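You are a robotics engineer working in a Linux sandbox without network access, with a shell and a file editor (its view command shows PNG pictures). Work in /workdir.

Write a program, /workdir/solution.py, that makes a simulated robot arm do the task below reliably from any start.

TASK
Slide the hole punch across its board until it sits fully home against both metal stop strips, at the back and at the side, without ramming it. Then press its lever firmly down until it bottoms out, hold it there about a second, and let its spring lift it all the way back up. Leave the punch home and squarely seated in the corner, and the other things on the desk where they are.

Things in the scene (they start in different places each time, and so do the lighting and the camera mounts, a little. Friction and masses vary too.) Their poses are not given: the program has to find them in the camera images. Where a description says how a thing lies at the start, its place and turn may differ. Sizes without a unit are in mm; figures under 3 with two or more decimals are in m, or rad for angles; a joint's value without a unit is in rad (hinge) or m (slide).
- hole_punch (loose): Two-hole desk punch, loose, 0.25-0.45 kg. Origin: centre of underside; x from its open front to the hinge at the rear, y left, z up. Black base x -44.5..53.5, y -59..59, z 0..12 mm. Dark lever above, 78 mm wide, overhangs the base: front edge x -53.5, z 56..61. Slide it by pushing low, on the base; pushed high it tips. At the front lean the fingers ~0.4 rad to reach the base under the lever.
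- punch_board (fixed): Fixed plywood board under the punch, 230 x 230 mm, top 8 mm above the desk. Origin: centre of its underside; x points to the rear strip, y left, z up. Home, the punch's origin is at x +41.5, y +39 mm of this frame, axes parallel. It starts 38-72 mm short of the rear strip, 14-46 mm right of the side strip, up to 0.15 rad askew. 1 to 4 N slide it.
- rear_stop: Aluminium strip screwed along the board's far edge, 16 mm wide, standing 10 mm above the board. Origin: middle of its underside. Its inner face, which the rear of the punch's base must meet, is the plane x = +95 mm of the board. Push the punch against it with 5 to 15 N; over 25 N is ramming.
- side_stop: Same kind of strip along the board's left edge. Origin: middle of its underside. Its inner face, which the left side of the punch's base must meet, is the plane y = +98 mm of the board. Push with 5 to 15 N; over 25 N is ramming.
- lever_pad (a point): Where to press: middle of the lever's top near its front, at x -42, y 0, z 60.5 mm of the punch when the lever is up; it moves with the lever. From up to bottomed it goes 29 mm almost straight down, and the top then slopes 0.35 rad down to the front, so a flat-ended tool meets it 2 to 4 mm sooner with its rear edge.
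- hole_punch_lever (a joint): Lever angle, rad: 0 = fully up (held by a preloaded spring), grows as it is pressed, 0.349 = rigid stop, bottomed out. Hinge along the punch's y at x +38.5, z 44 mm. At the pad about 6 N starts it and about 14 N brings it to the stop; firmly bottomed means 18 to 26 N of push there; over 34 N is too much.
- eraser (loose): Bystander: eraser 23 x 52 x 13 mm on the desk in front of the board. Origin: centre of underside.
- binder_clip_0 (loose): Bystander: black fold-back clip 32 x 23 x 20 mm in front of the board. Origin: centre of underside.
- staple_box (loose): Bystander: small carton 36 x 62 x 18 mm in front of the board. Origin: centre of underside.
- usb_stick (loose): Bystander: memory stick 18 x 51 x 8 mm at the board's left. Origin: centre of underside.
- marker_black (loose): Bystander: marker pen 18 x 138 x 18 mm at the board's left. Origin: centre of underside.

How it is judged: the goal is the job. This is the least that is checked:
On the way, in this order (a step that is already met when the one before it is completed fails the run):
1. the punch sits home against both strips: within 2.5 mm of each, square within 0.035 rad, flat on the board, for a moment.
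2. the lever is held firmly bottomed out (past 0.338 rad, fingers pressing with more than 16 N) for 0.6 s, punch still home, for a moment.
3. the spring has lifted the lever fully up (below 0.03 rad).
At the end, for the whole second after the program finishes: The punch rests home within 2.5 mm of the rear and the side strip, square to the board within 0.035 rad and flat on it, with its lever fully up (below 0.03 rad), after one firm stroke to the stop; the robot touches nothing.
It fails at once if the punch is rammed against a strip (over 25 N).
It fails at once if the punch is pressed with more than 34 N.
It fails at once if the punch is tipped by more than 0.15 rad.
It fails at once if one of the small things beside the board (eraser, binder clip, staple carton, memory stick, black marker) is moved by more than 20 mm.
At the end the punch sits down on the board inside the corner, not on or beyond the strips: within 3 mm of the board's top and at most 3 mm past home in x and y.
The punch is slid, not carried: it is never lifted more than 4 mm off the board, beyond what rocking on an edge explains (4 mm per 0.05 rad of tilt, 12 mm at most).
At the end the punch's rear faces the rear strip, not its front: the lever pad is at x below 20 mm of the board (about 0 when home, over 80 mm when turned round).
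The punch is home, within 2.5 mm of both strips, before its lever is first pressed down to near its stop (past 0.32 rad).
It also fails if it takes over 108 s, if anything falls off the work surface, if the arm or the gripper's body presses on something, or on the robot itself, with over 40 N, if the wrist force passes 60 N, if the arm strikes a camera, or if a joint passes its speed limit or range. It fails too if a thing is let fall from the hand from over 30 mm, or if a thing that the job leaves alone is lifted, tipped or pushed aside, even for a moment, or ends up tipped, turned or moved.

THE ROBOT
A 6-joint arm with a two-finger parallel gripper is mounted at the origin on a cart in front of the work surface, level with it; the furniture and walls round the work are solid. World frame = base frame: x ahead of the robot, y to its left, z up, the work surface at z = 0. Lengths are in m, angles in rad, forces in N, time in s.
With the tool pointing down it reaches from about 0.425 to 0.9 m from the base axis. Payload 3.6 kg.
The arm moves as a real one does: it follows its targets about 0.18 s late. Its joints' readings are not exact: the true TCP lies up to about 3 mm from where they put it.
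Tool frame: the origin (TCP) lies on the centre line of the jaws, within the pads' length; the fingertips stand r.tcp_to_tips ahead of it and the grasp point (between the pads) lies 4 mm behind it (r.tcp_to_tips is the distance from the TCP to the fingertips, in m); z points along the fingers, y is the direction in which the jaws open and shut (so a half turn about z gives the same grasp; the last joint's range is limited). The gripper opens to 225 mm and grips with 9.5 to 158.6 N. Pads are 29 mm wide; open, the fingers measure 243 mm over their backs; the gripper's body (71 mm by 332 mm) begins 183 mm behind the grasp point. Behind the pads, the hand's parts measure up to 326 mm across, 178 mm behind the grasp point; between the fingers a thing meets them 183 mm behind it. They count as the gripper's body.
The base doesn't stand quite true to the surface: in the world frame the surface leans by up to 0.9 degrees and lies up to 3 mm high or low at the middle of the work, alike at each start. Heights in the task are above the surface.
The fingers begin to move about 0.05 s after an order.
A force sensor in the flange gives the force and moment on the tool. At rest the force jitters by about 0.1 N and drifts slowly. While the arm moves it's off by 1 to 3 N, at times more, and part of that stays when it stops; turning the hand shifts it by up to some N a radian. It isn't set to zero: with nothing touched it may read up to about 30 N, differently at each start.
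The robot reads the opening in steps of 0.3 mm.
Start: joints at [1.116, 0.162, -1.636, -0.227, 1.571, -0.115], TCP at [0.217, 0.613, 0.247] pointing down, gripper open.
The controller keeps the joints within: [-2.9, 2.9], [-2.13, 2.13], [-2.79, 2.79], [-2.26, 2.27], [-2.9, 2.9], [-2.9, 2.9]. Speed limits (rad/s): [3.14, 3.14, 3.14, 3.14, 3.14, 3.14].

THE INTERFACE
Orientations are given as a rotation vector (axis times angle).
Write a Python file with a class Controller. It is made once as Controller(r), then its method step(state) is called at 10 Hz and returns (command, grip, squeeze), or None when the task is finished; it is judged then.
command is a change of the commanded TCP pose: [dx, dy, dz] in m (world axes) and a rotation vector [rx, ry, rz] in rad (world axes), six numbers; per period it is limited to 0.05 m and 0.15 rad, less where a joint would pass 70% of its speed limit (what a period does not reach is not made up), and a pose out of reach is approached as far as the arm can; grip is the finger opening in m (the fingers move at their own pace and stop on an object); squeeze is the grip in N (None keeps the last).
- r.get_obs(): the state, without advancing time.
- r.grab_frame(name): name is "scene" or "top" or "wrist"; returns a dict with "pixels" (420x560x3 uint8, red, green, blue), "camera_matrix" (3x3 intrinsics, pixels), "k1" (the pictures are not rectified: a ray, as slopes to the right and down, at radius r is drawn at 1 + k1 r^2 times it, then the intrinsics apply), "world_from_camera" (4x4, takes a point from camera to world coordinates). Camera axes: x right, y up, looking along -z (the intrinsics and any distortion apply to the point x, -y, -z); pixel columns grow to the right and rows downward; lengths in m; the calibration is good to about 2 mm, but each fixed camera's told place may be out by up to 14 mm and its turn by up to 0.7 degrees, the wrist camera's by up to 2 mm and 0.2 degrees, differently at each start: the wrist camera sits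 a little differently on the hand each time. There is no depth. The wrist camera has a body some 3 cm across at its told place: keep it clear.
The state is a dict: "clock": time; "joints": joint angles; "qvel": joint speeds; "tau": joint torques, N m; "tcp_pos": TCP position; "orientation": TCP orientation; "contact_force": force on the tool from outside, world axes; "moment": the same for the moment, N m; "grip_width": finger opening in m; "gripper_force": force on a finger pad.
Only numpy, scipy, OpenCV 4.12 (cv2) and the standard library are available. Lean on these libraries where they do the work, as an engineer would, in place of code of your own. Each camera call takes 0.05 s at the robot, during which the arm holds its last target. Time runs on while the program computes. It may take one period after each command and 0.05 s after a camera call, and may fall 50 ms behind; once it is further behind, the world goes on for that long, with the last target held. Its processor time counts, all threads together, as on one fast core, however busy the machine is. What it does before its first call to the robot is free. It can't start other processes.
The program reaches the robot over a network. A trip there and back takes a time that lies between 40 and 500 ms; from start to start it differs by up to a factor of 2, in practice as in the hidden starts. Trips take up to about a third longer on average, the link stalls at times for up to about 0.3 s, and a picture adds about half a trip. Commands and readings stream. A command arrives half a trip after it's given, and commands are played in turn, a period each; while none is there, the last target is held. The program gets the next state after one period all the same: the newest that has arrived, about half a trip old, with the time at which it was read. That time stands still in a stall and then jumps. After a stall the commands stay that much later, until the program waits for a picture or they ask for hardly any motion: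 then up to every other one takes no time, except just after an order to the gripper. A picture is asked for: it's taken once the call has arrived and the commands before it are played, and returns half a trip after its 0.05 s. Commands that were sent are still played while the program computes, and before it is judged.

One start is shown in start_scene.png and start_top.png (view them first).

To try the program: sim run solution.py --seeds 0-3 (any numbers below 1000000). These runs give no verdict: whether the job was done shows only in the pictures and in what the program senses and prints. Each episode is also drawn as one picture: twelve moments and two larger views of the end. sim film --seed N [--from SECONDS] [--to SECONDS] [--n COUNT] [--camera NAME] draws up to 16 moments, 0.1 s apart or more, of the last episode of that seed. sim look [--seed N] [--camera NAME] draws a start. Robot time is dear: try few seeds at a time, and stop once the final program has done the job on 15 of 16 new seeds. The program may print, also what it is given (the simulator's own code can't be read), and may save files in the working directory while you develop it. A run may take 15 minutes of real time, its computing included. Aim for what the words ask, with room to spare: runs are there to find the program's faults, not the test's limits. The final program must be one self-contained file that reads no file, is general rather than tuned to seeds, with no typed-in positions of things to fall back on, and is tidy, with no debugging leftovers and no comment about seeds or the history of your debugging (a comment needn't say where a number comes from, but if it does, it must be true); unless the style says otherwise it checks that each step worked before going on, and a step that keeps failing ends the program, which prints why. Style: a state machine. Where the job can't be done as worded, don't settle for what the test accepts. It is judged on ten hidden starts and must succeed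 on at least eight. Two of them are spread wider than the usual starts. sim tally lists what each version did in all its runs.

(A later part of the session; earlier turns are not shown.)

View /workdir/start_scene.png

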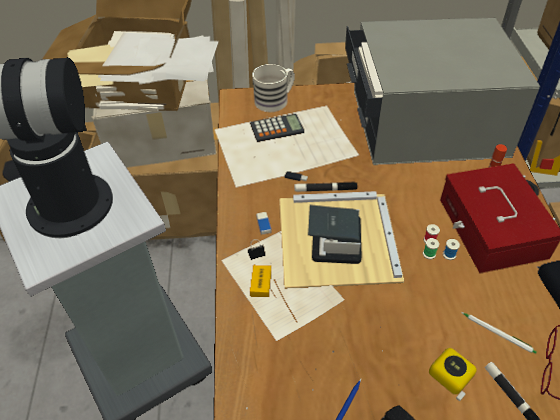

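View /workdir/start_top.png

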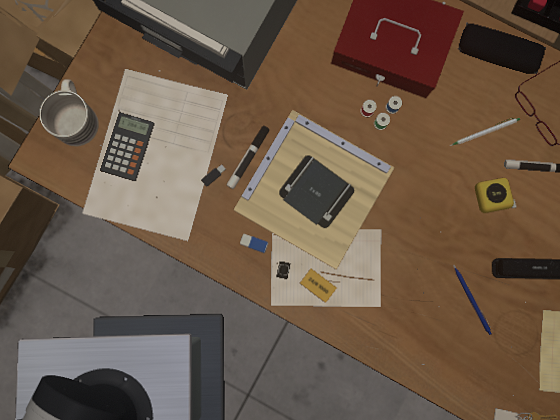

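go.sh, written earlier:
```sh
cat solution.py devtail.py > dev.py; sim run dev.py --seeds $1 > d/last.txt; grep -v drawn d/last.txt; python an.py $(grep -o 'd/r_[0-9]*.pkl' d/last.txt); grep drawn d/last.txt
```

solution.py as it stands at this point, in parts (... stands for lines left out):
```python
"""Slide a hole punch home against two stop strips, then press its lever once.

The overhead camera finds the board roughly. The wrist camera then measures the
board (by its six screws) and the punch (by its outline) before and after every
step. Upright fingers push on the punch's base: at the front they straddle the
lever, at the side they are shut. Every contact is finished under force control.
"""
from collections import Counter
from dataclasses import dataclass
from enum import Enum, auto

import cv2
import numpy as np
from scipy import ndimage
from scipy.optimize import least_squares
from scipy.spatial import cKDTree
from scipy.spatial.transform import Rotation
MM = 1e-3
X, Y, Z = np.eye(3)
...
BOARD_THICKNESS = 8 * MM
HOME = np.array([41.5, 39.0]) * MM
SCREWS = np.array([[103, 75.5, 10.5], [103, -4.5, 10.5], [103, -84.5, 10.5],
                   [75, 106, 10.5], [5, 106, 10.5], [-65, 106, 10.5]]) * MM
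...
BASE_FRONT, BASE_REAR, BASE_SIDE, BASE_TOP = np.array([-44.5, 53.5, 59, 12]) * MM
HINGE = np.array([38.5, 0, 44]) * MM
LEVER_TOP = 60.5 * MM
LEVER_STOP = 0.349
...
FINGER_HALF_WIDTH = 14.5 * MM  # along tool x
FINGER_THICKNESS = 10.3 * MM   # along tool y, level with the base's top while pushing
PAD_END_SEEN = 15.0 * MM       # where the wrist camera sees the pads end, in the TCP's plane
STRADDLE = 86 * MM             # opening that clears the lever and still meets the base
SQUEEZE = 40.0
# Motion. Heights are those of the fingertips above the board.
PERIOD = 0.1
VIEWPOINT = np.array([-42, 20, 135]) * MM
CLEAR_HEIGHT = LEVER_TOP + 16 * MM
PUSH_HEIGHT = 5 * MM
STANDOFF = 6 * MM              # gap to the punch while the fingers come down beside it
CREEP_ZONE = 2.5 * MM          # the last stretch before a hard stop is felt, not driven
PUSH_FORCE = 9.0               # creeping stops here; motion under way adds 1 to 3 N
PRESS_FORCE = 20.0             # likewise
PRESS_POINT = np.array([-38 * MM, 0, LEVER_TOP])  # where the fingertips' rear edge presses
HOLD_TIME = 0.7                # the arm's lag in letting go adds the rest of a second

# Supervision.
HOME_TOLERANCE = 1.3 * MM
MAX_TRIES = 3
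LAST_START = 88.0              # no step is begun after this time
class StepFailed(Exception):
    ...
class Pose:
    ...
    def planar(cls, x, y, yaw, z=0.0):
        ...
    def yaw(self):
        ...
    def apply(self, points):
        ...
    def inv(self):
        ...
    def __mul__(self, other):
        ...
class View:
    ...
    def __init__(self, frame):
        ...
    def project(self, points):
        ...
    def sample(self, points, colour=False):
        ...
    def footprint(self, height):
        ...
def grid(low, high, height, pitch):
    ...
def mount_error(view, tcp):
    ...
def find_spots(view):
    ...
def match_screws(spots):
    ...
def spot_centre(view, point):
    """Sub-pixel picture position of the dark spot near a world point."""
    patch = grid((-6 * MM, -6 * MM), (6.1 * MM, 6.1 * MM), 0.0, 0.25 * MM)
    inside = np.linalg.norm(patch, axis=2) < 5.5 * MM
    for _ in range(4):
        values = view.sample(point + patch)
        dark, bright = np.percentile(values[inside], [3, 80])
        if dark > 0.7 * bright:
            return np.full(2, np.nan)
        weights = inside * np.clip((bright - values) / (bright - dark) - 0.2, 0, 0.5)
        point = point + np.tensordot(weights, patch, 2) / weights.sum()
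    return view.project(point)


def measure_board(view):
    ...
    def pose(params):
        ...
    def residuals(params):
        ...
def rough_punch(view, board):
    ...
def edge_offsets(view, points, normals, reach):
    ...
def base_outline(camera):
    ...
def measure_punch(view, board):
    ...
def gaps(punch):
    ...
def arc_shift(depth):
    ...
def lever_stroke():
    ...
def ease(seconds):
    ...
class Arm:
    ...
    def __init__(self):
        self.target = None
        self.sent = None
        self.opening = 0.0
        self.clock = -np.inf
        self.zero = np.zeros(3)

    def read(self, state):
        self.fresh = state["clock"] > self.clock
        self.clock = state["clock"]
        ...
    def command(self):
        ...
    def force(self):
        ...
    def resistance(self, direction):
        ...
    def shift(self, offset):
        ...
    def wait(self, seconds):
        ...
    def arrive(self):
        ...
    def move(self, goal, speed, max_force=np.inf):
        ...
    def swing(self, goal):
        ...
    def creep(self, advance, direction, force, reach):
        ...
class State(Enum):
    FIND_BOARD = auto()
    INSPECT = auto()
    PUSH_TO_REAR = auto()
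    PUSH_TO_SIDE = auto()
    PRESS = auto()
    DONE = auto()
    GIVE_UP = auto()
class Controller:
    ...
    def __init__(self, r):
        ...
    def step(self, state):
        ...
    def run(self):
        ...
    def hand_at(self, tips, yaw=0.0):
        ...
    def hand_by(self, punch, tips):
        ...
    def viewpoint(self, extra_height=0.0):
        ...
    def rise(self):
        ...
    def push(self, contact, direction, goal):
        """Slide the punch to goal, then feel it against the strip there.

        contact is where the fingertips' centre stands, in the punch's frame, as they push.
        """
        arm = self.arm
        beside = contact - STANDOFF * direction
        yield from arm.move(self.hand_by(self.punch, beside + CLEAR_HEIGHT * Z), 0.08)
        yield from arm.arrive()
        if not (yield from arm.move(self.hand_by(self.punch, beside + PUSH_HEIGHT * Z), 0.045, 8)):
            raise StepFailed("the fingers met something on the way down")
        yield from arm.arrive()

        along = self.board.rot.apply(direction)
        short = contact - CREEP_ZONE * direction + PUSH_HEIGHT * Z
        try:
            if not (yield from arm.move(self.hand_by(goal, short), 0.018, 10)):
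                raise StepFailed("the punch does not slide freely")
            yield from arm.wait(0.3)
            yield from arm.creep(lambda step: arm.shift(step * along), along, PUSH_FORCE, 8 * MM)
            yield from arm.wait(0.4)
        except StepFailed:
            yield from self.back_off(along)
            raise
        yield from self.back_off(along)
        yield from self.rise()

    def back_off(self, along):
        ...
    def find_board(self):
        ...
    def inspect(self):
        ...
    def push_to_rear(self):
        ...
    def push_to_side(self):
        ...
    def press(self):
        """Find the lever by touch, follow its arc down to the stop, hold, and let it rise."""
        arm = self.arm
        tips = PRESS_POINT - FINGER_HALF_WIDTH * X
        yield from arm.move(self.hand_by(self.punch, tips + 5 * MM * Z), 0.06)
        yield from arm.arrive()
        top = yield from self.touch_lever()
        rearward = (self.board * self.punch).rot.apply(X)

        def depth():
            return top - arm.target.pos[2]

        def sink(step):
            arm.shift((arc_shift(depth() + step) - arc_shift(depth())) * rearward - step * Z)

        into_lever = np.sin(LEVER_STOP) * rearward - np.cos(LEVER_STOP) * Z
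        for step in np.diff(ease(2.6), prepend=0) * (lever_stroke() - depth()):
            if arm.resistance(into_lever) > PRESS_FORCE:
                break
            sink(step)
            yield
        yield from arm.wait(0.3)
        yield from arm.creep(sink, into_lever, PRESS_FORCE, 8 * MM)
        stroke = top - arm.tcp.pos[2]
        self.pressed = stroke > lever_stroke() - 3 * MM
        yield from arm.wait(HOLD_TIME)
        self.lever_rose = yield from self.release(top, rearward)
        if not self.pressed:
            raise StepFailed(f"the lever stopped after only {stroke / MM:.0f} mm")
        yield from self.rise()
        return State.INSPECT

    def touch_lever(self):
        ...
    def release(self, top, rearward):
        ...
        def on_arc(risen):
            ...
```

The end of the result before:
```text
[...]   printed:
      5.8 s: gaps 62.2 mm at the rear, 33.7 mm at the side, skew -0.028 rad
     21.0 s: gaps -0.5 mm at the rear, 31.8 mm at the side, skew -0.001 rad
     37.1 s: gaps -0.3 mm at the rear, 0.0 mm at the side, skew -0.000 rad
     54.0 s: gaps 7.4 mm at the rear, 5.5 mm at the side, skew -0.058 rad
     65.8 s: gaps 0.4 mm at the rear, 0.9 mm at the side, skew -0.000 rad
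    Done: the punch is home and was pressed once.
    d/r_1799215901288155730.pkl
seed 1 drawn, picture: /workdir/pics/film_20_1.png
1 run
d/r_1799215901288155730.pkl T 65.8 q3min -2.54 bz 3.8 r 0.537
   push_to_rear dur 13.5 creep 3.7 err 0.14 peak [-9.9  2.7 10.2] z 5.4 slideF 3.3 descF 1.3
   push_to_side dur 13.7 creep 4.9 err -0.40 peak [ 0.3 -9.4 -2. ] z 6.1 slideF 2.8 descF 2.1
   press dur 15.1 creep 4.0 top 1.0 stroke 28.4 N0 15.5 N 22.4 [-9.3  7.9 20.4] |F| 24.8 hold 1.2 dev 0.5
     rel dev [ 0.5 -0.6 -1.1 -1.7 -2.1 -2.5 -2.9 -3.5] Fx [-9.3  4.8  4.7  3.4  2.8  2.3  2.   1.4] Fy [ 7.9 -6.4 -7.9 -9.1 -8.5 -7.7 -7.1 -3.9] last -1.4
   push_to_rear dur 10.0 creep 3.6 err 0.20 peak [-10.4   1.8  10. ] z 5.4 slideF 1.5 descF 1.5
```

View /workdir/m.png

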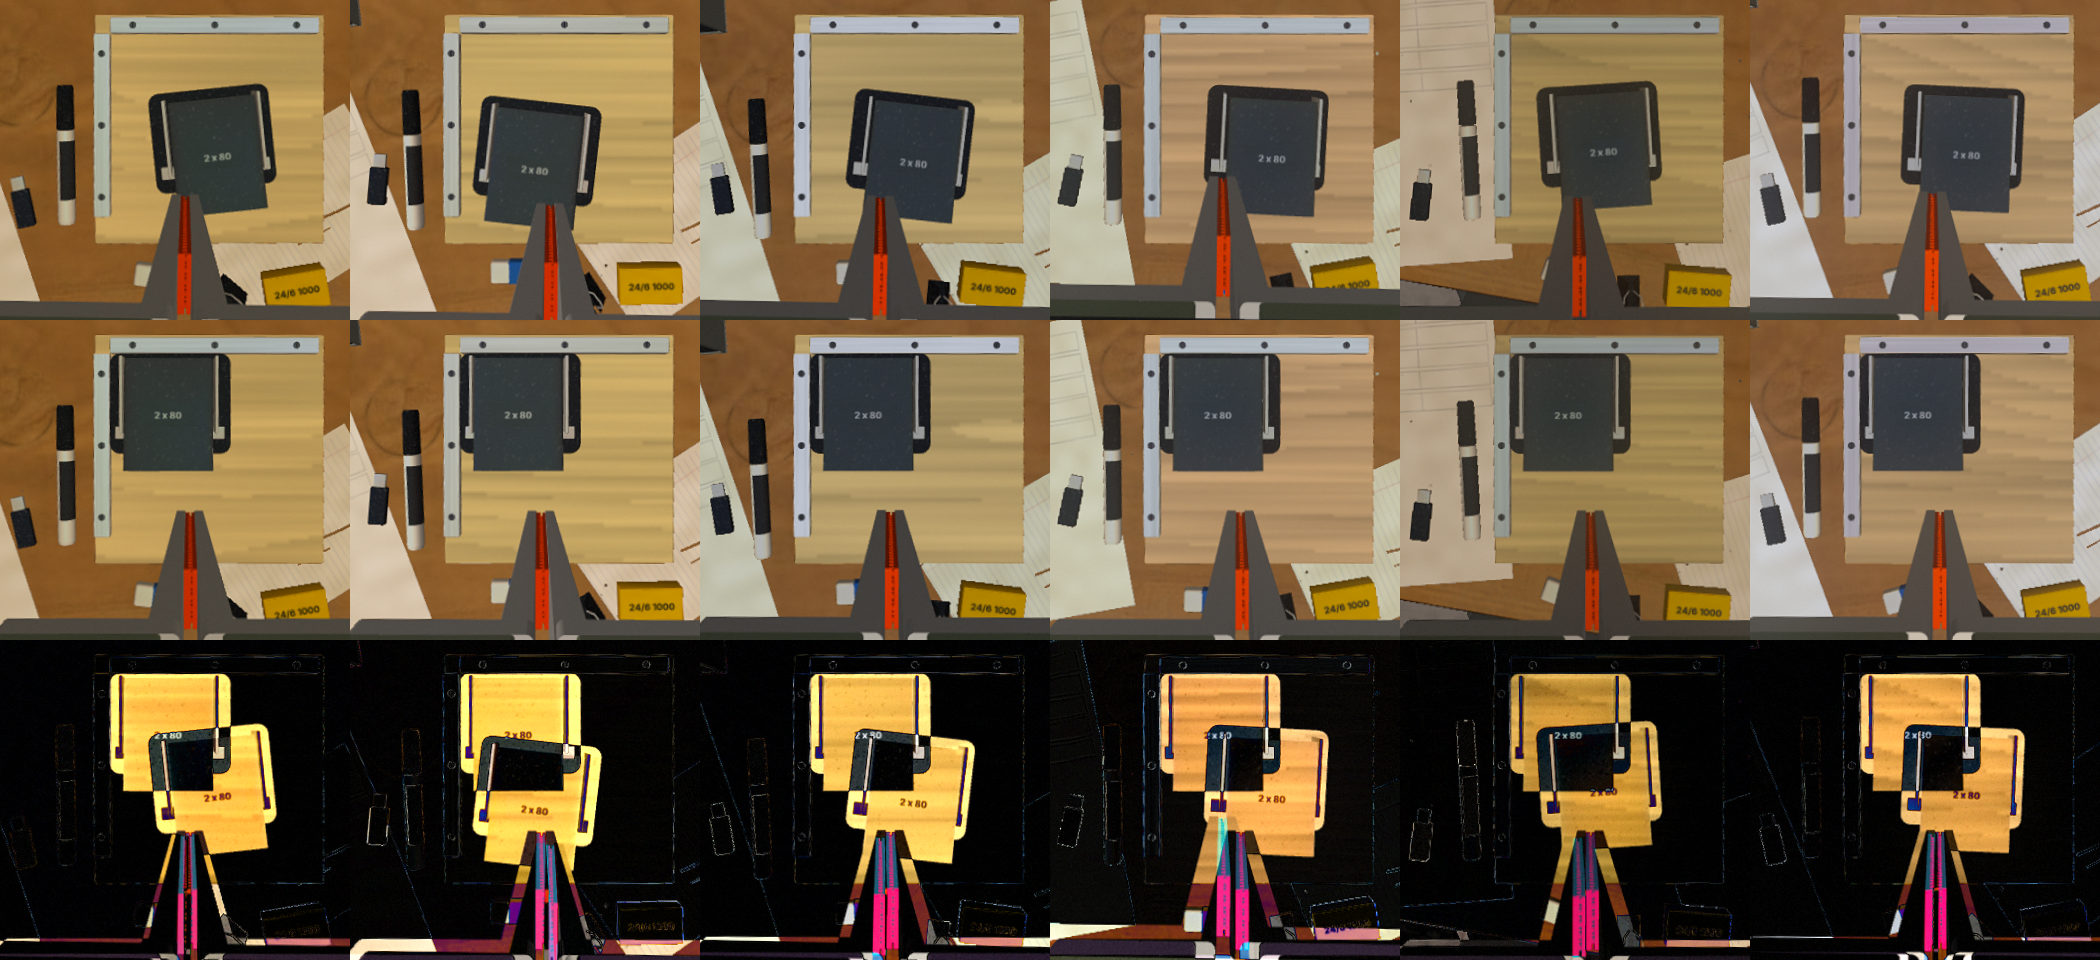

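```bash
cd /workdir; python - <<'E'
s=open('solution.py').read()
s=s.replace("if dark > 0.7 * bright:","if dark >= 0.7 * bright:")
s=s.replace("motion under way adds 1 to 3 N","motion still under way adds a few N")
s=s.replace('''            yield from arm.wait(0.4)
''','''            yield from arm.wait(0.4)
            print(f"{arm.clock:5.1f} s: pushed against the strip with {arm.resistance(along):.1f} N")
''')
s=s.replace('''        yield from arm.wait(HOLD_TIME)
''','''        yield from arm.wait(HOLD_TIME)
        print(f"{arm.clock:5.1f} s: held the lever {stroke / MM:.1f} mm down "
              f"with {arm.resistance(into_lever):.1f} N")
''')
s=s.replace('''        self.opening = 0.0
        self.clock = -np.inf
''','''        self.opening = 0.0
        self.tcp = None
        self.raw_force = None
        self.fresh = False  # whether the link brought a new reading this period
        self.still = False
        self.clock = -np.inf
''')
s=s.replace("Every contact is finished under force control.","Each push and the press end on\nthe measured force.")
open('solution.py','w').write(s)
E
cat solution.py; sim run solution.py --seeds 100-107
```

```text
"""Slide a hole punch home against two stop strips, then press its lever once.

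The overhead camera finds the board roughly. The wrist camera then measures the
board (by its six screws) and the punch (by its outline) before and after every
step. Upright fingers push on the punch's base: at the front they straddle the
lever, at the side they are shut. Each push and the press end on
the measured force.
"""
from collections import Counter
from dataclasses import dataclass
from enum import Enum, auto

import cv2
import numpy as np
from scipy import ndimage
from scipy.optimize import least_squares
from scipy.spatial import cKDTree
from scipy.spatial.transform import Rotation

MM = 1e-3
X, Y, Z = np.eye(3)

# The board. Its frame is used with the origin raised to the board's top.
BOARD_THICKNESS = 8 * MM
HOME = np.array([41.5, 39.0]) * MM
SCREWS = np.array([[103, 75.5, 10.5], [103, -4.5, 10.5], [103, -84.5, 10.5],
                   [75, 106, 10.5], [5, 106, 10.5], [-65, 106, 10.5]]) * MM

# The punch, in its own frame.
BASE_FRONT, BASE_REAR, BASE_SIDE, BASE_TOP = np.array([-44.5, 53.5, 59, 12]) * MM
HINGE = np.array([38.5, 0, 44]) * MM
LEVER_TOP = 60.5 * MM
LEVER_STOP = 0.349

# The fingers.
FINGER_HALF_WIDTH = 14.5 * MM  # along tool x
FINGER_THICKNESS = 10.3 * MM   # along tool y, level with the base's top while pushing
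PAD_END_SEEN = 15.0 * MM       # where the wrist camera sees the pads end, in the TCP's plane
STRADDLE = 86 * MM             # opening that clears the lever and still meets the base
SQUEEZE = 40.0

# Motion. Heights are those of the fingertips above the board.
PERIOD = 0.1
VIEWPOINT = np.array([-42, 20, 135]) * MM
CLEAR_HEIGHT = LEVER_TOP + 16 * MM
PUSH_HEIGHT = 5 * MM
STANDOFF = 6 * MM              # gap to the punch while the fingers come down beside it
CREEP_ZONE = 2.5 * MM          # the last stretch before a hard stop is felt, not driven
PUSH_FORCE = 9.0               # creeping stops here; motion still under way adds a few N
PRESS_FORCE = 20.0             # likewise
PRESS_POINT = np.array([-38 * MM, 0, LEVER_TOP])  # where the fingertips' rear edge presses
HOLD_TIME = 0.7                # the arm's lag in letting go adds the rest of a second

# Supervision.
HOME_TOLERANCE = 1.3 * MM
MAX_TRIES = 3
LAST_START = 88.0              # no step is begun after this time


class StepFailed(Exception):
    """A step did not have the effect it should have had."""


@dataclass
class Pose:
    pos: np.ndarray
    rot: Rotation

    @classmethod
    def planar(cls, x, y, yaw, z=0.0):
        return cls(np.array([x, y, z]), Rotation.from_rotvec(yaw * Z))

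    @property
    def yaw(self):
        axis = self.rot.apply(X)
        return np.arctan2(axis[1], axis[0])

    def apply(self, points):
        return np.asarray(points) @ self.rot.as_matrix().T + self.pos

    def inv(self):
        return Pose(-self.rot.inv().apply(self.pos), self.rot.inv())

    def __mul__(self, other):
        return Pose(self.apply(other.pos), self.rot * other.rot)


# ------------------------------------------------------------------- vision

class View:
    """One picture with its calibration."""

    def __init__(self, frame):
        self.rgb = frame["pixels"].astype(np.float32)
        self.grey = self.rgb.mean(axis=2)
        self.matrix, self.k1 = np.array(frame["camera_matrix"]), frame["k1"]
        pose = np.array(frame["world_from_camera"])
        self.pose = Pose(pose[:3, 3], Rotation.from_matrix(pose[:3, :3]))

    def project(self, points):
        local = self.pose.inv().apply(points)
        slopes = local[..., :2] * [-1, 1] / local[..., 2:]
        radius2 = np.minimum((slopes ** 2).sum(axis=-1, keepdims=True), 1.0)
        return slopes * (1 + self.k1 * radius2) * np.diag(self.matrix)[:2] + self.matrix[:2, 2]

    def sample(self, points, colour=False):
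        """Brightness or colour seen at a two-dimensional array of world points."""
        pixels = self.project(points).astype(np.float32)
        return cv2.remap(self.rgb if colour else self.grey, pixels, None, cv2.INTER_LINEAR)

    def footprint(self, height):
        """Bounding box of what the picture shows of a level plane."""
        rows, cols = self.grey.shape
        corners = np.array([[0, 0], [cols, 0], [0, rows], [cols, rows]])
        slopes = (corners - self.matrix[:2, 2]) / np.diag(self.matrix)[:2]
        rays = self.pose.rot.apply(np.c_[slopes * [1, -1], -np.ones(4)])
        hits = self.pose.pos + rays * (height - self.pose.pos[2]) / rays[:, 2:]
        return hits[:, :2].min(axis=0), hits[:, :2].max(axis=0)


def grid(low, high, height, pitch):
    xs, ys = np.meshgrid(np.arange(low[0], high[0], pitch),
                         np.arange(low[1], high[1], pitch), indexing="ij")
    return np.dstack([xs, ys, np.full_like(xs, height)])


def mount_error(view, tcp):
    """How far the shut red pads are seen from where they are, as a world vector."""
    points = grid((2 * MM, -9 * MM), (24 * MM, 9 * MM), 0.0, 0.1 * MM)
    red, green, _ = np.moveaxis(view.sample(tcp.apply(points), colour=True), 2, 0)
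    pads = points[red - 2 * green > 0.15 * red + 5]
    if len(pads) < 500:
        raise StepFailed("the finger pads are not in the picture")
    left, right = np.percentile(pads[:, 1], [5, 95])
    return tcp.rot.apply([pads[:, 0].max() - PAD_END_SEEN, (left + right) / 2, 0])


def find_spots(view):
    """World points of the screw-sized dark spots that have a bright surround."""
    height = BOARD_THICKNESS + SCREWS[0, 2]
    points = grid(*view.footprint(height), height, 1.25 * MM)
    image = cv2.GaussianBlur(view.sample(points), (0, 0), 0.8)
    ring = np.zeros((11, 11), np.uint8)
    cv2.circle(ring, (5, 5), 5, 1)
    surround = cv2.erode(image, ring)
    contrast = (surround - image) / (surround + 20)
    peaks = (contrast > 0.15) & (contrast == cv2.dilate(contrast, np.ones((7, 7))))
    return points[peaks]


def match_screws(spots):
    """The board pose that lays the most screws on spots."""
    if len(spots) < 5:
        raise StepFailed("the board's screws are not in the picture")
    tree = cKDTree(spots[:, :2])
    spans = spots[None, :, :2] - spots[:, None, :2]
    best_cost, best, found = np.inf, None, 0
    for first, second in ((0, 2), (3, 5)):
        model = (SCREWS[second] - SCREWS[first])[:2]
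        fits = abs(np.linalg.norm(spans, axis=2) - np.linalg.norm(model)) < 6 * MM
        for i, j in np.argwhere(fits):
            yaw = np.arctan2(*spans[i, j, ::-1]) - np.arctan2(*model[::-1])
            pose = Pose.planar(0, 0, yaw)
            pose.pos = (spots[i] + spots[j]) / 2 - pose.apply(SCREWS[[first, second]].mean(axis=0))
            misses = np.minimum(tree.query(pose.apply(SCREWS)[:, :2])[0], 6 * MM)
            if misses.sum() < best_cost:
                best_cost, best, found = misses.sum(), pose, (misses < 6 * MM).sum()
    if found < 5:
        raise StepFailed("the board's screw pattern was not found")
    return best


def spot_centre(view, point):
    """Sub-pixel picture position of the dark spot near a world point."""
    patch = grid((-6 * MM, -6 * MM), (6.1 * MM, 6.1 * MM), 0.0, 0.25 * MM)
    inside = np.linalg.norm(patch, axis=2) < 5.5 * MM
    for _ in range(4):
        values = view.sample(point + patch)
        dark, bright = np.percentile(values[inside], [3, 80])
        if dark >= 0.7 * bright:
            return np.full(2, np.nan)
        weights = inside * np.clip((bright - values) / (bright - dark) - 0.2, 0, 0.5)
        point = point + np.tensordot(weights, patch, 2) / weights.sum()
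    return view.project(point)


def measure_board(view):
    """Full pose of the board, from the screws in a close picture."""
    rough = match_screws(find_spots(view))
    seen = np.array([spot_centre(view, point) for point in rough.apply(SCREWS)])
    valid = np.isfinite(seen[:, 0])

    def pose(params):
        return rough * Pose(params[:3], Rotation.from_rotvec(params[3:]))

    def residuals(params):
        errors = view.project(pose(params).apply(SCREWS[valid])) - seen[valid]
        return np.r_[errors.ravel() / 0.15, params[3:5] / 0.007]

    fit = least_squares(residuals, np.zeros(6), loss="soft_l1", x_scale=MM)
    if valid.sum() < 5 or abs(fit.fun).max() > 8:
        raise StepFailed("the screws do not fit the board's pattern")
    return pose(fit.x)


def rough_punch(view, board):
    """Pose of the punch on the board, from the box round the largest dark patch."""
    points = grid((-110 * MM, -110 * MM), (98 * MM, 101 * MM), BASE_TOP, MM)
    image = view.sample(board.apply(points))
    dark = image < 0.5 * np.percentile(image, 75)
    dark = cv2.morphologyEx(dark.astype(np.uint8), cv2.MORPH_OPEN, np.ones((5, 5)))
    dark = cv2.morphologyEx(dark, cv2.MORPH_CLOSE, np.ones((9, 9)))
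    labels, count = ndimage.label(dark)
    if count == 0:
        raise StepFailed("there is no punch on the board")
    patch = points[labels == 1 + np.bincount(labels.ravel())[1:].argmax()][:, :2]
    rear_part = patch[patch[:, 0] > patch[:, 0].max() - 80 * MM]
    angle = np.radians(cv2.minAreaRect((rear_part / MM).astype(np.float32))[2])
    pose = Pose.planar(0, 0, (angle + np.pi / 4) % (np.pi / 2) - np.pi / 4)
    local = rear_part @ pose.rot.as_matrix()[:2, :2]
    pose.pos = pose.apply([local[:, 0].max() - BASE_REAR,
                           (local[:, 1].max() + local[:, 1].min()) / 2, 0])
    return pose


def edge_offsets(view, points, normals, reach):
    """How far along each normal the picture turns from dark to bright (nan: nowhere)."""
    steps = np.arange(-reach, reach, 0.2 * MM)
    profiles = view.sample(points[:, None] + steps[:, None] * normals[:, None])
    rise = ndimage.gaussian_filter1d(profiles, 2.5, axis=1, order=1)
    offsets = np.full(len(points), np.nan)
    for i, (profile, slope) in enumerate(zip(profiles, rise)):
        peak = slope.argmax()
        near = slice(peak - 7, peak + 8)
        if 7 <= peak < len(steps) - 8 and profile[peak + 7] > 1.7 * profile[peak - 7]:
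            offsets[i] = np.average(steps[near], weights=np.maximum(slope[near], 0))
    return offsets


def base_outline(camera):
    """Points and outward normals on the base's silhouette, for a camera in the punch's frame."""
    along = np.linspace(BASE_FRONT + 13 * MM, BASE_REAR - 13 * MM, 24)
    across = np.linspace(-1, 1, 30) * (BASE_SIDE - 13 * MM)
    points = np.array([[x, side * BASE_SIDE, 0] for side in (1, -1) for x in along]
                      + [[BASE_REAR, y, 0] for y in across])
    normals = np.repeat([Y, -Y, X], [len(along), len(along), len(across)], axis=0)
    points[((camera - points) * normals).sum(axis=1) < 0, 2] = BASE_TOP
    return points, normals


def measure_punch(view, board):
    """Pose of the punch on the board, from the side and rear edges of its base."""
    punch = rough_punch(view, board)
    for reach in (6 * MM, 4 * MM, 3 * MM):
        world = board * punch
        points, normals = base_outline(world.inv().apply(view.pose.pos))
        offsets = edge_offsets(view, world.apply(points), world.rot.apply(normals), reach)
        valid = np.isfinite(offsets)
        if valid.mean() < 0.6 or valid[normals[:, 0] > 0].mean() < 0.5:
            raise StepFailed("the punch's outline is not clear")
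        # Unknowns: x, y, yaw and a shift that blur gives to all edges alike.
        motion = np.c_[normals[:, :2], np.cross(points, normals)[:, 2], np.ones(len(points))]
        fit = least_squares(lambda p: (motion @ p - offsets)[valid] / MM, np.zeros(4),
                            loss="soft_l1", f_scale=0.3, x_scale=MM)
        punch = punch * Pose.planar(*fit.x[:3])
    if np.median(abs(fit.fun)) > 1.0 or abs(fit.x[3]) > 2 * MM:
        raise StepFailed("the dark shape on the board does not fit the punch")
    return punch


# ----------------------------------------------------------------- geometry

def gaps(punch):
    """Widest gap between the base and the rear strip, and the side strip."""
    skew = abs(np.sin(punch.yaw))
    return HOME - punch.pos[:2] + skew * np.array([BASE_SIDE, BASE_REAR])


def arc_shift(depth):
    """Rearward travel of the pressed point once it has gone down by depth."""
    ahead, _, above = PRESS_POINT - HINGE
    return -np.sqrt(ahead ** 2 + above ** 2 - (above - max(depth, 0.0)) ** 2) - ahead


def lever_stroke():
    """How far the pressed point goes down from lever up to lever bottomed."""
    arm = PRESS_POINT - HINGE
    return (arm - Rotation.from_rotvec(-LEVER_STOP * Y).apply(arm))[2]


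def ease(seconds):
    """Fractions of a smooth move that lasts about this long, one per period."""
    count = max(3, int(np.ceil(seconds / PERIOD)))
    return (1 - np.cos(np.pi * np.arange(1, count + 1) / count)) / 2


# ------------------------------------------------------------------- motion

class Arm:
    """The commanded pose and the newest readings. Moves are generators: one yield, one period."""

    def __init__(self):
        self.target = None
        self.sent = None
        self.opening = 0.0
        self.tcp = None
        self.raw_force = None
        self.fresh = False  # whether the link brought a new reading this period
        self.still = False
        self.clock = -np.inf
        self.zero = np.zeros(3)

    def read(self, state):
        self.fresh = state["clock"] > self.clock
        self.clock = state["clock"]
        self.tcp = Pose(np.array(state["tcp_pos"]), Rotation.from_rotvec(state["orientation"]))
        self.raw_force = np.array(state["contact_force"])
        self.still = (abs(np.array(state["qvel"])).max() < 0.02
                      and abs(state["grip_width"] - self.opening) < 1.5 * MM)
        if self.target is None:
            self.target = self.sent = self.tcp

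    def command(self):
        turn = (self.target.rot * self.sent.rot.inv()).as_rotvec()
        change = np.r_[self.target.pos - self.sent.pos, turn]
        self.sent = self.target
        return change, self.opening, SQUEEZE

    @property
    def force(self):
        return self.raw_force - self.zero

    def resistance(self, direction):
        return -self.force @ direction

    def shift(self, offset):
        self.target = Pose(self.target.pos + offset, self.target.rot)

    def wait(self, seconds):
        for _ in range(round(seconds / PERIOD)):
            yield

    def arrive(self):
        """Wait until the hand rests at its target, and zero the force reading there."""
        forces = []
        for _ in range(35):
            yield
            miss = np.linalg.norm(self.tcp.pos - self.target.pos)
            if self.fresh:
                forces = forces + [self.raw_force] if self.still and miss < 2 * MM else []
            if len(forces) == 3:
                self.zero = np.mean(forces, axis=0)
                return
        self.target = self.sent = self.tcp
        raise StepFailed(f"the hand did not come to rest at its target ({miss / MM:.0f} mm off)")

    def move(self, goal, speed, max_force=np.inf):
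        """Go straight to goal at a mean speed; gives False if a force cut the move short."""
< truncated lines 359-415 >
...       self.punch = None   # on the board
        self.pressed = False
        self.lever_rose = False
        self.tries = Counter()
        self.problem = ""
        self.machine = self.run()

    def step(self, state):
        self.arm.read(state)
        try:
            next(self.machine)
        except StopIteration:
            return None
        return self.arm.command()

    def run(self):
        handlers = {State.FIND_BOARD: self.find_board, State.INSPECT: self.inspect,
                    State.PUSH_TO_REAR: self.push_to_rear, State.PUSH_TO_SIDE: self.push_to_side,
                    State.PRESS: self.press}
        state = State.FIND_BOARD
        while state in handlers:
            if self.tries[state] == MAX_TRIES:
                self.problem = f"{state.name} did not work in {MAX_TRIES} tries"
                break
            if self.arm.clock > LAST_START and state is not State.INSPECT:
                self.problem = f"no time is left for {state.name}"
                break
            self.tries[state] += 1
            try:
                state = yield from handlers[state]()
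            except StepFailed as failure:
                print(f"{state.name} failed: {failure}")
                if self.board is not None:
                    yield from self.rise()
                    state = State.INSPECT
        print("Done: the punch is home and was pressed once." if state is State.DONE
              else f"Giving up: {self.problem}.")

    # Poses and moves that the states share.

    def hand_at(self, tips, yaw=0.0):
        """Upright TCP pose with the fingertips at a point of the board's frame."""
        down = Rotation.from_euler("ZX", [self.board.yaw + yaw, np.pi])
        return Pose(self.board.apply(tips) + self.robot.tcp_to_tips * Z, down)

    def hand_by(self, punch, tips):
        """The same, for a point and the heading of a punch that stands on the board."""
        return self.hand_at(punch.apply(tips), punch.yaw)

    def viewpoint(self, extra_height=0.0):
        return self.hand_at(VIEWPOINT + extra_height * Z)

    def rise(self):
        """Go straight up until the fingertips clear the lever."""
        now = self.arm.target
        height = max(self.hand_at(CLEAR_HEIGHT * Z).pos[2] - now.pos[2], 0.0)
        yield from self.arm.move(Pose(now.pos + height * Z, now.rot), 0.08)

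    def push(self, contact, direction, goal):
        """Slide the punch to goal, then feel it against the strip there.

        contact is where the fingertips' centre stands, in the punch's frame, as they push.
        """
        arm = self.arm
        beside = contact - STANDOFF * direction
        yield from arm.move(self.hand_by(self.punch, beside + CLEAR_HEIGHT * Z), 0.08)
        yield from arm.arrive()
        if not (yield from arm.move(self.hand_by(self.punch, beside + PUSH_HEIGHT * Z), 0.045, 8)):
            raise StepFailed("the fingers met something on the way down")
        yield from arm.arrive()

        along = self.board.rot.apply(direction)
        short = contact - CREEP_ZONE * direction + PUSH_HEIGHT * Z
        try:
            if not (yield from arm.move(self.hand_by(goal, short), 0.018, 10)):
                raise StepFailed("the punch does not slide freely")
            yield from arm.wait(0.3)
            yield from arm.creep(lambda step: arm.shift(step * along), along, PUSH_FORCE, 8 * MM)
            yield from arm.wait(0.4)
            print(f"{arm.clock:5.1f} s: pushed against the strip with {arm.resistance(along):.1f} N")
        except StepFailed:
            yield from self.back_off(along)
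            raise
        yield from self.back_off(along)
        yield from self.rise()

    def back_off(self, along):
        now = self.arm.target
        yield from self.arm.move(Pose(now.pos - 12 * MM * along + 2 * MM * Z, now.rot), 0.015)

    # The states.

    def find_board(self):
        yield
        self.board = match_screws(find_spots(View(self.robot.grab_frame("top"))))
        yield from self.arm.swing(self.viewpoint())
        return State.INSPECT

    def inspect(self):
        """Measure the board and the punch from above, and choose the next step."""
        arm = self.arm
        arm.opening = 0.0
        yield from arm.move(self.viewpoint(45 * MM * (self.tries[State.INSPECT] - 1)), 0.09)
        yield from arm.arrive()
        view = View(self.robot.grab_frame("wrist"))
        yield
        view.pose.pos = view.pose.pos - mount_error(view, arm.tcp)
        self.board = measure_board(view)
        self.punch = measure_punch(view, self.board)
        self.tries[State.INSPECT] = 0

        rear_gap, side_gap = gaps(self.punch)
        print(f"{arm.clock:5.1f} s: gaps {rear_gap / MM:.1f} mm at the rear, "
              f"{side_gap / MM:.1f} mm at the side, skew {self.punch.yaw:.3f} rad")
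        if rear_gap > HOME_TOLERANCE:
            return State.PUSH_TO_REAR
        if side_gap > HOME_TOLERANCE:
            return State.PUSH_TO_SIDE
        if not self.pressed:
            return State.PRESS
        if self.lever_rose:
            return State.DONE
        self.problem = "the lever did not follow the fingers all the way up"
        return State.GIVE_UP

    def push_to_rear(self):
        """Push on the base's front, a finger on each side of the lever; this also squares it."""
        self.arm.opening = STRADDLE
        goal = Pose.planar(HOME[0], self.punch.pos[1], 0.0)
        yield from self.push((BASE_FRONT - FINGER_HALF_WIDTH) * X, X, goal)
        return State.INSPECT

    def push_to_side(self):
        """Push on the middle of the base's right side with the back of the shut fingers."""
        goal = Pose.planar(self.punch.pos[0], HOME[1], 0.0)
        contact = np.array([(BASE_FRONT + BASE_REAR) / 2, -BASE_SIDE - FINGER_THICKNESS, 0])
        yield from self.push(contact, Y, goal)
        return State.INSPECT

    def press(self):
        """Find the lever by touch, follow its arc down to the stop, hold, and let it rise."""
        arm = self.arm
        tips = PRESS_POINT - FINGER_HALF_WIDTH * X
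        yield from arm.move(self.hand_by(self.punch, tips + 5 * MM * Z), 0.06)
        yield from arm.arrive()
        top = yield from self.touch_lever()
        rearward = (self.board * self.punch).rot.apply(X)

        def depth():
            return top - arm.target.pos[2]

        def sink(step):
            arm.shift((arc_shift(depth() + step) - arc_shift(depth())) * rearward - step * Z)

        into_lever = np.sin(LEVER_STOP) * rearward - np.cos(LEVER_STOP) * Z
        for step in np.diff(ease(2.6), prepend=0) * (lever_stroke() - depth()):
            if arm.resistance(into_lever) > PRESS_FORCE:
                break
            sink(step)
            yield
        yield from arm.wait(0.3)
        yield from arm.creep(sink, into_lever, PRESS_FORCE, 8 * MM)
        stroke = top - arm.tcp.pos[2]
        self.pressed = stroke > lever_stroke() - 3 * MM
        yield from arm.wait(HOLD_TIME)
        print(f"{arm.clock:5.1f} s: held the lever {stroke / MM:.1f} mm down "
              f"with {arm.resistance(into_lever):.1f} N")
        self.lever_rose = yield from self.release(top, rearward)
        if not self.pressed:
            raise StepFailed(f"the lever stopped after only {stroke / MM:.0f} mm")
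        yield from self.rise()
        return State.INSPECT

    def touch_lever(self):
        """Go down until the lever is felt; gives the TCP's last height before that."""
        arm = self.arm
        lowest = arm.target.pos[2] - 13 * MM
        height = arm.tcp.pos[2]
        while arm.force[2] < 3.0:
            if arm.target.pos[2] < lowest:
                raise StepFailed("the lever was not felt")
            if arm.fresh:
                height = arm.tcp.pos[2]
                arm.shift(-4 * MM * PERIOD * Z)
            yield
        return height

    def release(self, top, rearward):
        """Rise along the lever's arc; gives whether the lever came up with the fingers.

        Reversing under load, joint friction leaves the hand below its target and nearer
        the base, which would drag the punch out of the corner. So the target leads
        upward and outward, and the measured drift from the arc trims the outward lead.
        """
        arm = self.arm
        start, held = arm.target, arm.tcp.pos
        stroke = top - held[2]
        outward = np.r_[held[:2], 0] / np.hypot(*held[:2])
        trim, parted_at = 0.0, np.inf

        def on_arc(risen):
            return (arc_shift(stroke - risen) - arc_shift(stroke)) * rearward

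        for part in np.linspace(0, 1.2, 40):
            if arm.fresh and parted_at == np.inf:
                drift = (arm.tcp.pos - held - on_arc(arm.tcp.pos[2] - held[2])) @ rearward
                trim = np.clip(trim - 0.08 * drift, -2 * MM, 2 * MM)
                if arm.force[2] < 2.0:
                    parted_at = arm.tcp.pos[2]
            lead_up, lead_out = (np.interp(part, [0, 0.06, 1], lead) * MM
                                 for lead in ([0, 4.0, 6.5], [0, 1.0, 3.3]))
            offset = ((part * stroke + lead_up) * Z + on_arc(part * stroke)
                      + (lead_out + trim) * outward)
            arm.target = Pose(start.pos + offset, start.rot)
            yield
        return parted_at > top - 2.5 * MM
seed 100: ran (55.38 s)
  peaks (forces smoothed over 0.04 s; joint_speed as a share of its limit): {'wrist_N': 24.47, 'joint_speed': 0.21}
  printed:
      6.0 s: gaps 45.4 mm at the rear, 33.6 mm at the side, skew 0.123 rad
     16.5 s: pushed against the strip with 11.7 N
     20.1 s: gaps -0.4 mm at the rear, 26.5 mm at the side, skew -0.000 rad
     32.4 s: pushed against the strip with 9.3 N
     36.6 s: gaps -0.1 mm at the rear, -0.0 mm at the side, skew -0.001 rad
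     47.8 s: held the lever 28.8 mm down with 23.2 N
     53.9 s: gaps -0.2 mm at the rear, -0.0 mm at the side, skew -0.000 rad
    Done: the punch is home and was pressed once.
seed 101: ran (57.14 s, 0.07 s of it while the program computed)
  peaks (forces smoothed over 0.04 s; joint_speed as a share of its limit): {'wrist_N': 24.69, 'joint_speed': 0.21}
  printed:
      5.9 s: gaps 63.6 mm at the rear, 18.8 mm at the side, skew -0.041 rad
     18.1 s: pushed against the strip with 11.0 N
     21.7 s: gaps -0.0 mm at the rear, 15.4 mm at the side, skew 0.001 rad
     33.6 s: pushed against the strip with 9.0 N
     37.8 s: gaps -0.1 mm at the rear, 0.1 mm at the side, skew 0.000 rad
     49.4 s: held the lever 28.8 mm down with 23.7 N
     55.7 s: gaps -0.3 mm at the rear, 0.0 mm at the side, skew 0.000 rad
    Done: the punch is home and was pressed once.
seed 102: ran (55.13 s, 0.07 s of it while the program computed)
  peaks (forces smoothed over 0.04 s; joint_speed as a share of its limit): {'wrist_N': 25.53, 'joint_speed': 0.22}
  printed:
      6.3 s: gaps 49.0 mm at the rear, 32.0 mm at the side, skew 0.019 rad
     18.1 s: pushed against the strip with 12.4 N
     21.6 s: gaps -0.5 mm at the rear, 30.5 mm at the side, skew -0.001 rad
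     32.5 s: pushed against the strip with 9.8 N
     36.7 s: gaps -0.2 mm at the rear, -0.1 mm at the side, skew 0.002 rad
     47.4 s: held the lever 28.9 mm down with 23.5 N
     53.7 s: gaps -0.2 mm at the rear, -0.1 mm at the side, skew 0.001 rad
    Done: the punch is home and was pressed once.
seed 103: ran (54.14 s, 0.06 s of it while the program computed)
  peaks (forces smoothed over 0.04 s; joint_speed as a share of its limit): {'wrist_N': 24.87, 'joint_speed': 0.22}
  printed:
      5.5 s: gaps 45.1 mm at the rear, 45.1 mm at the side, skew 0.050 rad
     15.8 s: pushed against the strip with 10.4 N
     19.5 s: gaps 0.0 mm at the rear, 41.9 mm at the side, skew -0.001 rad
     31.7 s: pushed against the strip with 9.4 N
     35.9 s: gaps -0.1 mm at the rear, 0.0 mm at the side, skew -0.000 rad
     46.5 s: held the lever 28.5 mm down with 23.3 N
     52.7 s: gaps -0.0 mm at the rear, 0.1 mm at the side, skew -0.002 rad
    Done: the punch is home and was pressed once.
seed 104: ran (53.73 s)
  peaks (forces smoothed over 0.04 s; joint_speed as a share of its limit): {'wrist_N': 24.62, 'joint_speed': 0.21}
  printed:
      5.5 s: gaps 60.1 mm at the rear, 23.3 mm at the side, skew -0.026 rad
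     17.0 s: pushed against the strip with 11.5 N
     20.6 s: gaps -0.2 mm at the rear, 21.3 mm at the side, skew 0.001 rad
     30.6 s: pushed against the strip with 10.0 N
     34.8 s: gaps -0.1 mm at the rear, 0.0 mm at the side, skew 0.000 rad
     46.1 s: held the lever 28.6 mm down with 23.3 N
     52.3 s: gaps -0.3 mm at the rear, -0.0 mm at the side, skew 0.000 rad
    Done: the punch is home and was pressed once.
seed 105: ran (53.67 s, 0.07 s of it while the program computed)
  peaks (forces smoothed over 0.04 s; joint_speed as a share of its limit): {'wrist_N': 25.56, 'joint_speed': 0.22}
  printed:
      6.1 s: gaps 52.1 mm at the rear, 28.0 mm at the side, skew 0.047 rad
     17.0 s: pushed against the strip with 12.8 N
     20.8 s: gaps -0.2 mm at the rear, 25.1 mm at the side, skew 0.001 rad
     30.6 s: pushed against the strip with 10.0 N
     34.9 s: gaps -0.1 mm at the rear, 0.0 mm at the side, skew 0.001 rad
     46.0 s: held the lever 28.6 mm down with 23.5 N
     52.2 s: gaps -0.2 mm at the rear, 0.0 mm at the side, skew -0.001 rad
    Done: the punch is home and was pressed once.
seed 106: ran (12.02 s, 0.07 s of it while the program computed)
  peaks (forces smoothed over 0.04 s; joint_speed as a share of its limit): {'wrist_N': 4.88, 'joint_speed': 0.22}
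  printed:
    INSPECT failed: the finger pads are not in the picture
    INSPECT failed: the finger pads are not in the picture
    INSPECT failed: the finger pads are not in the picture
    Giving up: INSPECT did not work in 3 tries.
seed 107: ran (55.79 s, 0.07 s of it while the program computed)
  peaks (forces smoothed over 0.04 s; joint_speed as a share of its limit): {'wrist_N': 24.71, 'joint_speed': 0.22}
  printed:
      5.9 s: gaps 63.1 mm at the rear, 51.4 mm at the side, skew 0.147 rad
     17.4 s: pushed against the strip with 10.6 N
     21.1 s: gaps -0.4 mm at the rear, 42.3 mm at the side, skew -0.001 rad
     33.0 s: pushed against the strip with 9.6 N
     37.2 s: gaps -0.1 mm at the rear, 0.1 mm at the side, skew 0.002 rad
     48.1 s: held the lever 28.5 mm down with 24.0 N
     54.3 s: gaps 0.1 mm at the rear, 0.1 mm at the side, skew 0.002 rad
    Done: the punch is home and was pressed once.
seed 100 drawn, picture: /workdir/pics/film_28_100.png
seed 101 drawn, picture: /workdir/pics/film_28_101.png
seed 102 drawn, picture: /workdir/pics/film_28_102.png
seed 103 drawn, picture: /workdir/pics/film_28_103.png
seed 104 drawn, picture: /workdir/pics/film_28_104.png
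seed 105 drawn, picture: /workdir/pics/film_28_105.png
seed 106 drawn, picture: /workdir/pics/film_28_106.png
seed 107 drawn, picture: /workdir/pics/film_28_107.png
8 run
```

View /workdir/pics/film_28_106.png

```bash
cd /workdir; bash go.sh 106 2>&1 | head -9; cat > tp.py <<'E'
from solution import *
import pickle,glob
ims=[]
for n in sorted(glob.glob('d/r_*.pkl')):
    log,fr=pickle.load(open(n,'rb'));v=View(fr[1][1])
    i=next(i for i,l in enumerate(log) if l['tag']=='inspect');st=log[i+1]['st']
    T=Pose(st['tcp_pos'],Rotation.from_rotvec(st['orientation']))
    P=grid((-10*MM,-12*MM),(24*MM,12*MM),0,.1*MM);im=v.sample(T.apply(P),True);ims.append(im[::-1])
    print(n,np.median(im[160:220,100:140].reshape(-1,3),0),im[160:220,...,0].max())
cv2.imwrite('m.png',np.vstack([np.hstack(ims[:5]),np.hstack(ims[-5:])]).astype(np.uint8)[...,::-1])
E
python tp.py
```

View /workdir/m.png

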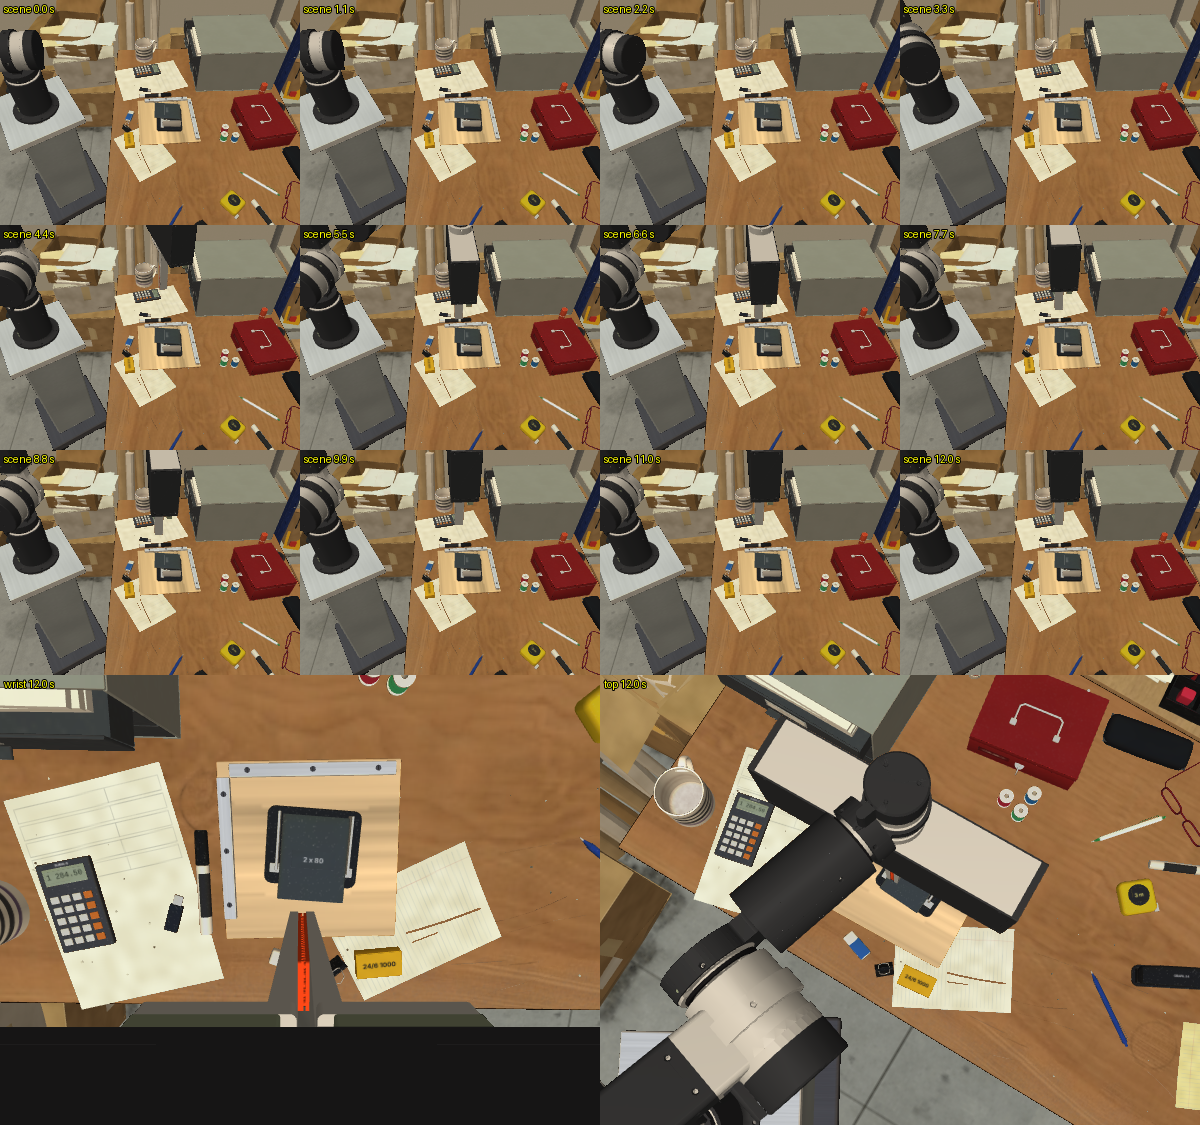

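```text
seed 106: ran (12.01 s)
  peaks (forces smoothed over 0.04 s; joint_speed as a share of its limit): {'wrist_N': 3.5, 'joint_speed': 0.22}
  printed:
    INSPECT failed: the finger pads are not in the picture
    INSPECT failed: the finger pads are not in the picture
    INSPECT failed: the finger pads are not in the picture
    Giving up: INSPECT did not work in 3 tries.
    d/r_1799216078033012194.pkl
1 run
d/r_1799215625306358545.pkl [125.81738    41.844727    3.2539062] 193.99219
d/r_1799215625422550707.pkl [105.91504   22.648438   0.      ] 155.73438
d/r_1799215740344229880.pkl [99.1875   39.7041   13.205078] 185.625
d/r_1799215742195493683.pkl [124.12207   29.467773   0.      ] 178.625
d/r_1799215743581178863.pkl [107.271484  28.183594   0.      ] 190.0
d/r_1799215743684765051.pkl [121.291016  28.297852   0.      ] 173.0586
d/r_1799215790623823209.pkl [101.57715  35.39795  12.79834] 173.8125
d/r_1799215794212924546.pkl [100.265625  43.27246   14.935547] 203.4375
d/r_1799215901288155730.pkl [125.45703    41.478516    3.6484375] 192.42969
d/r_1799216078033012194.pkl [109.55127   54.756348  36.84375 ] 161.63281
```

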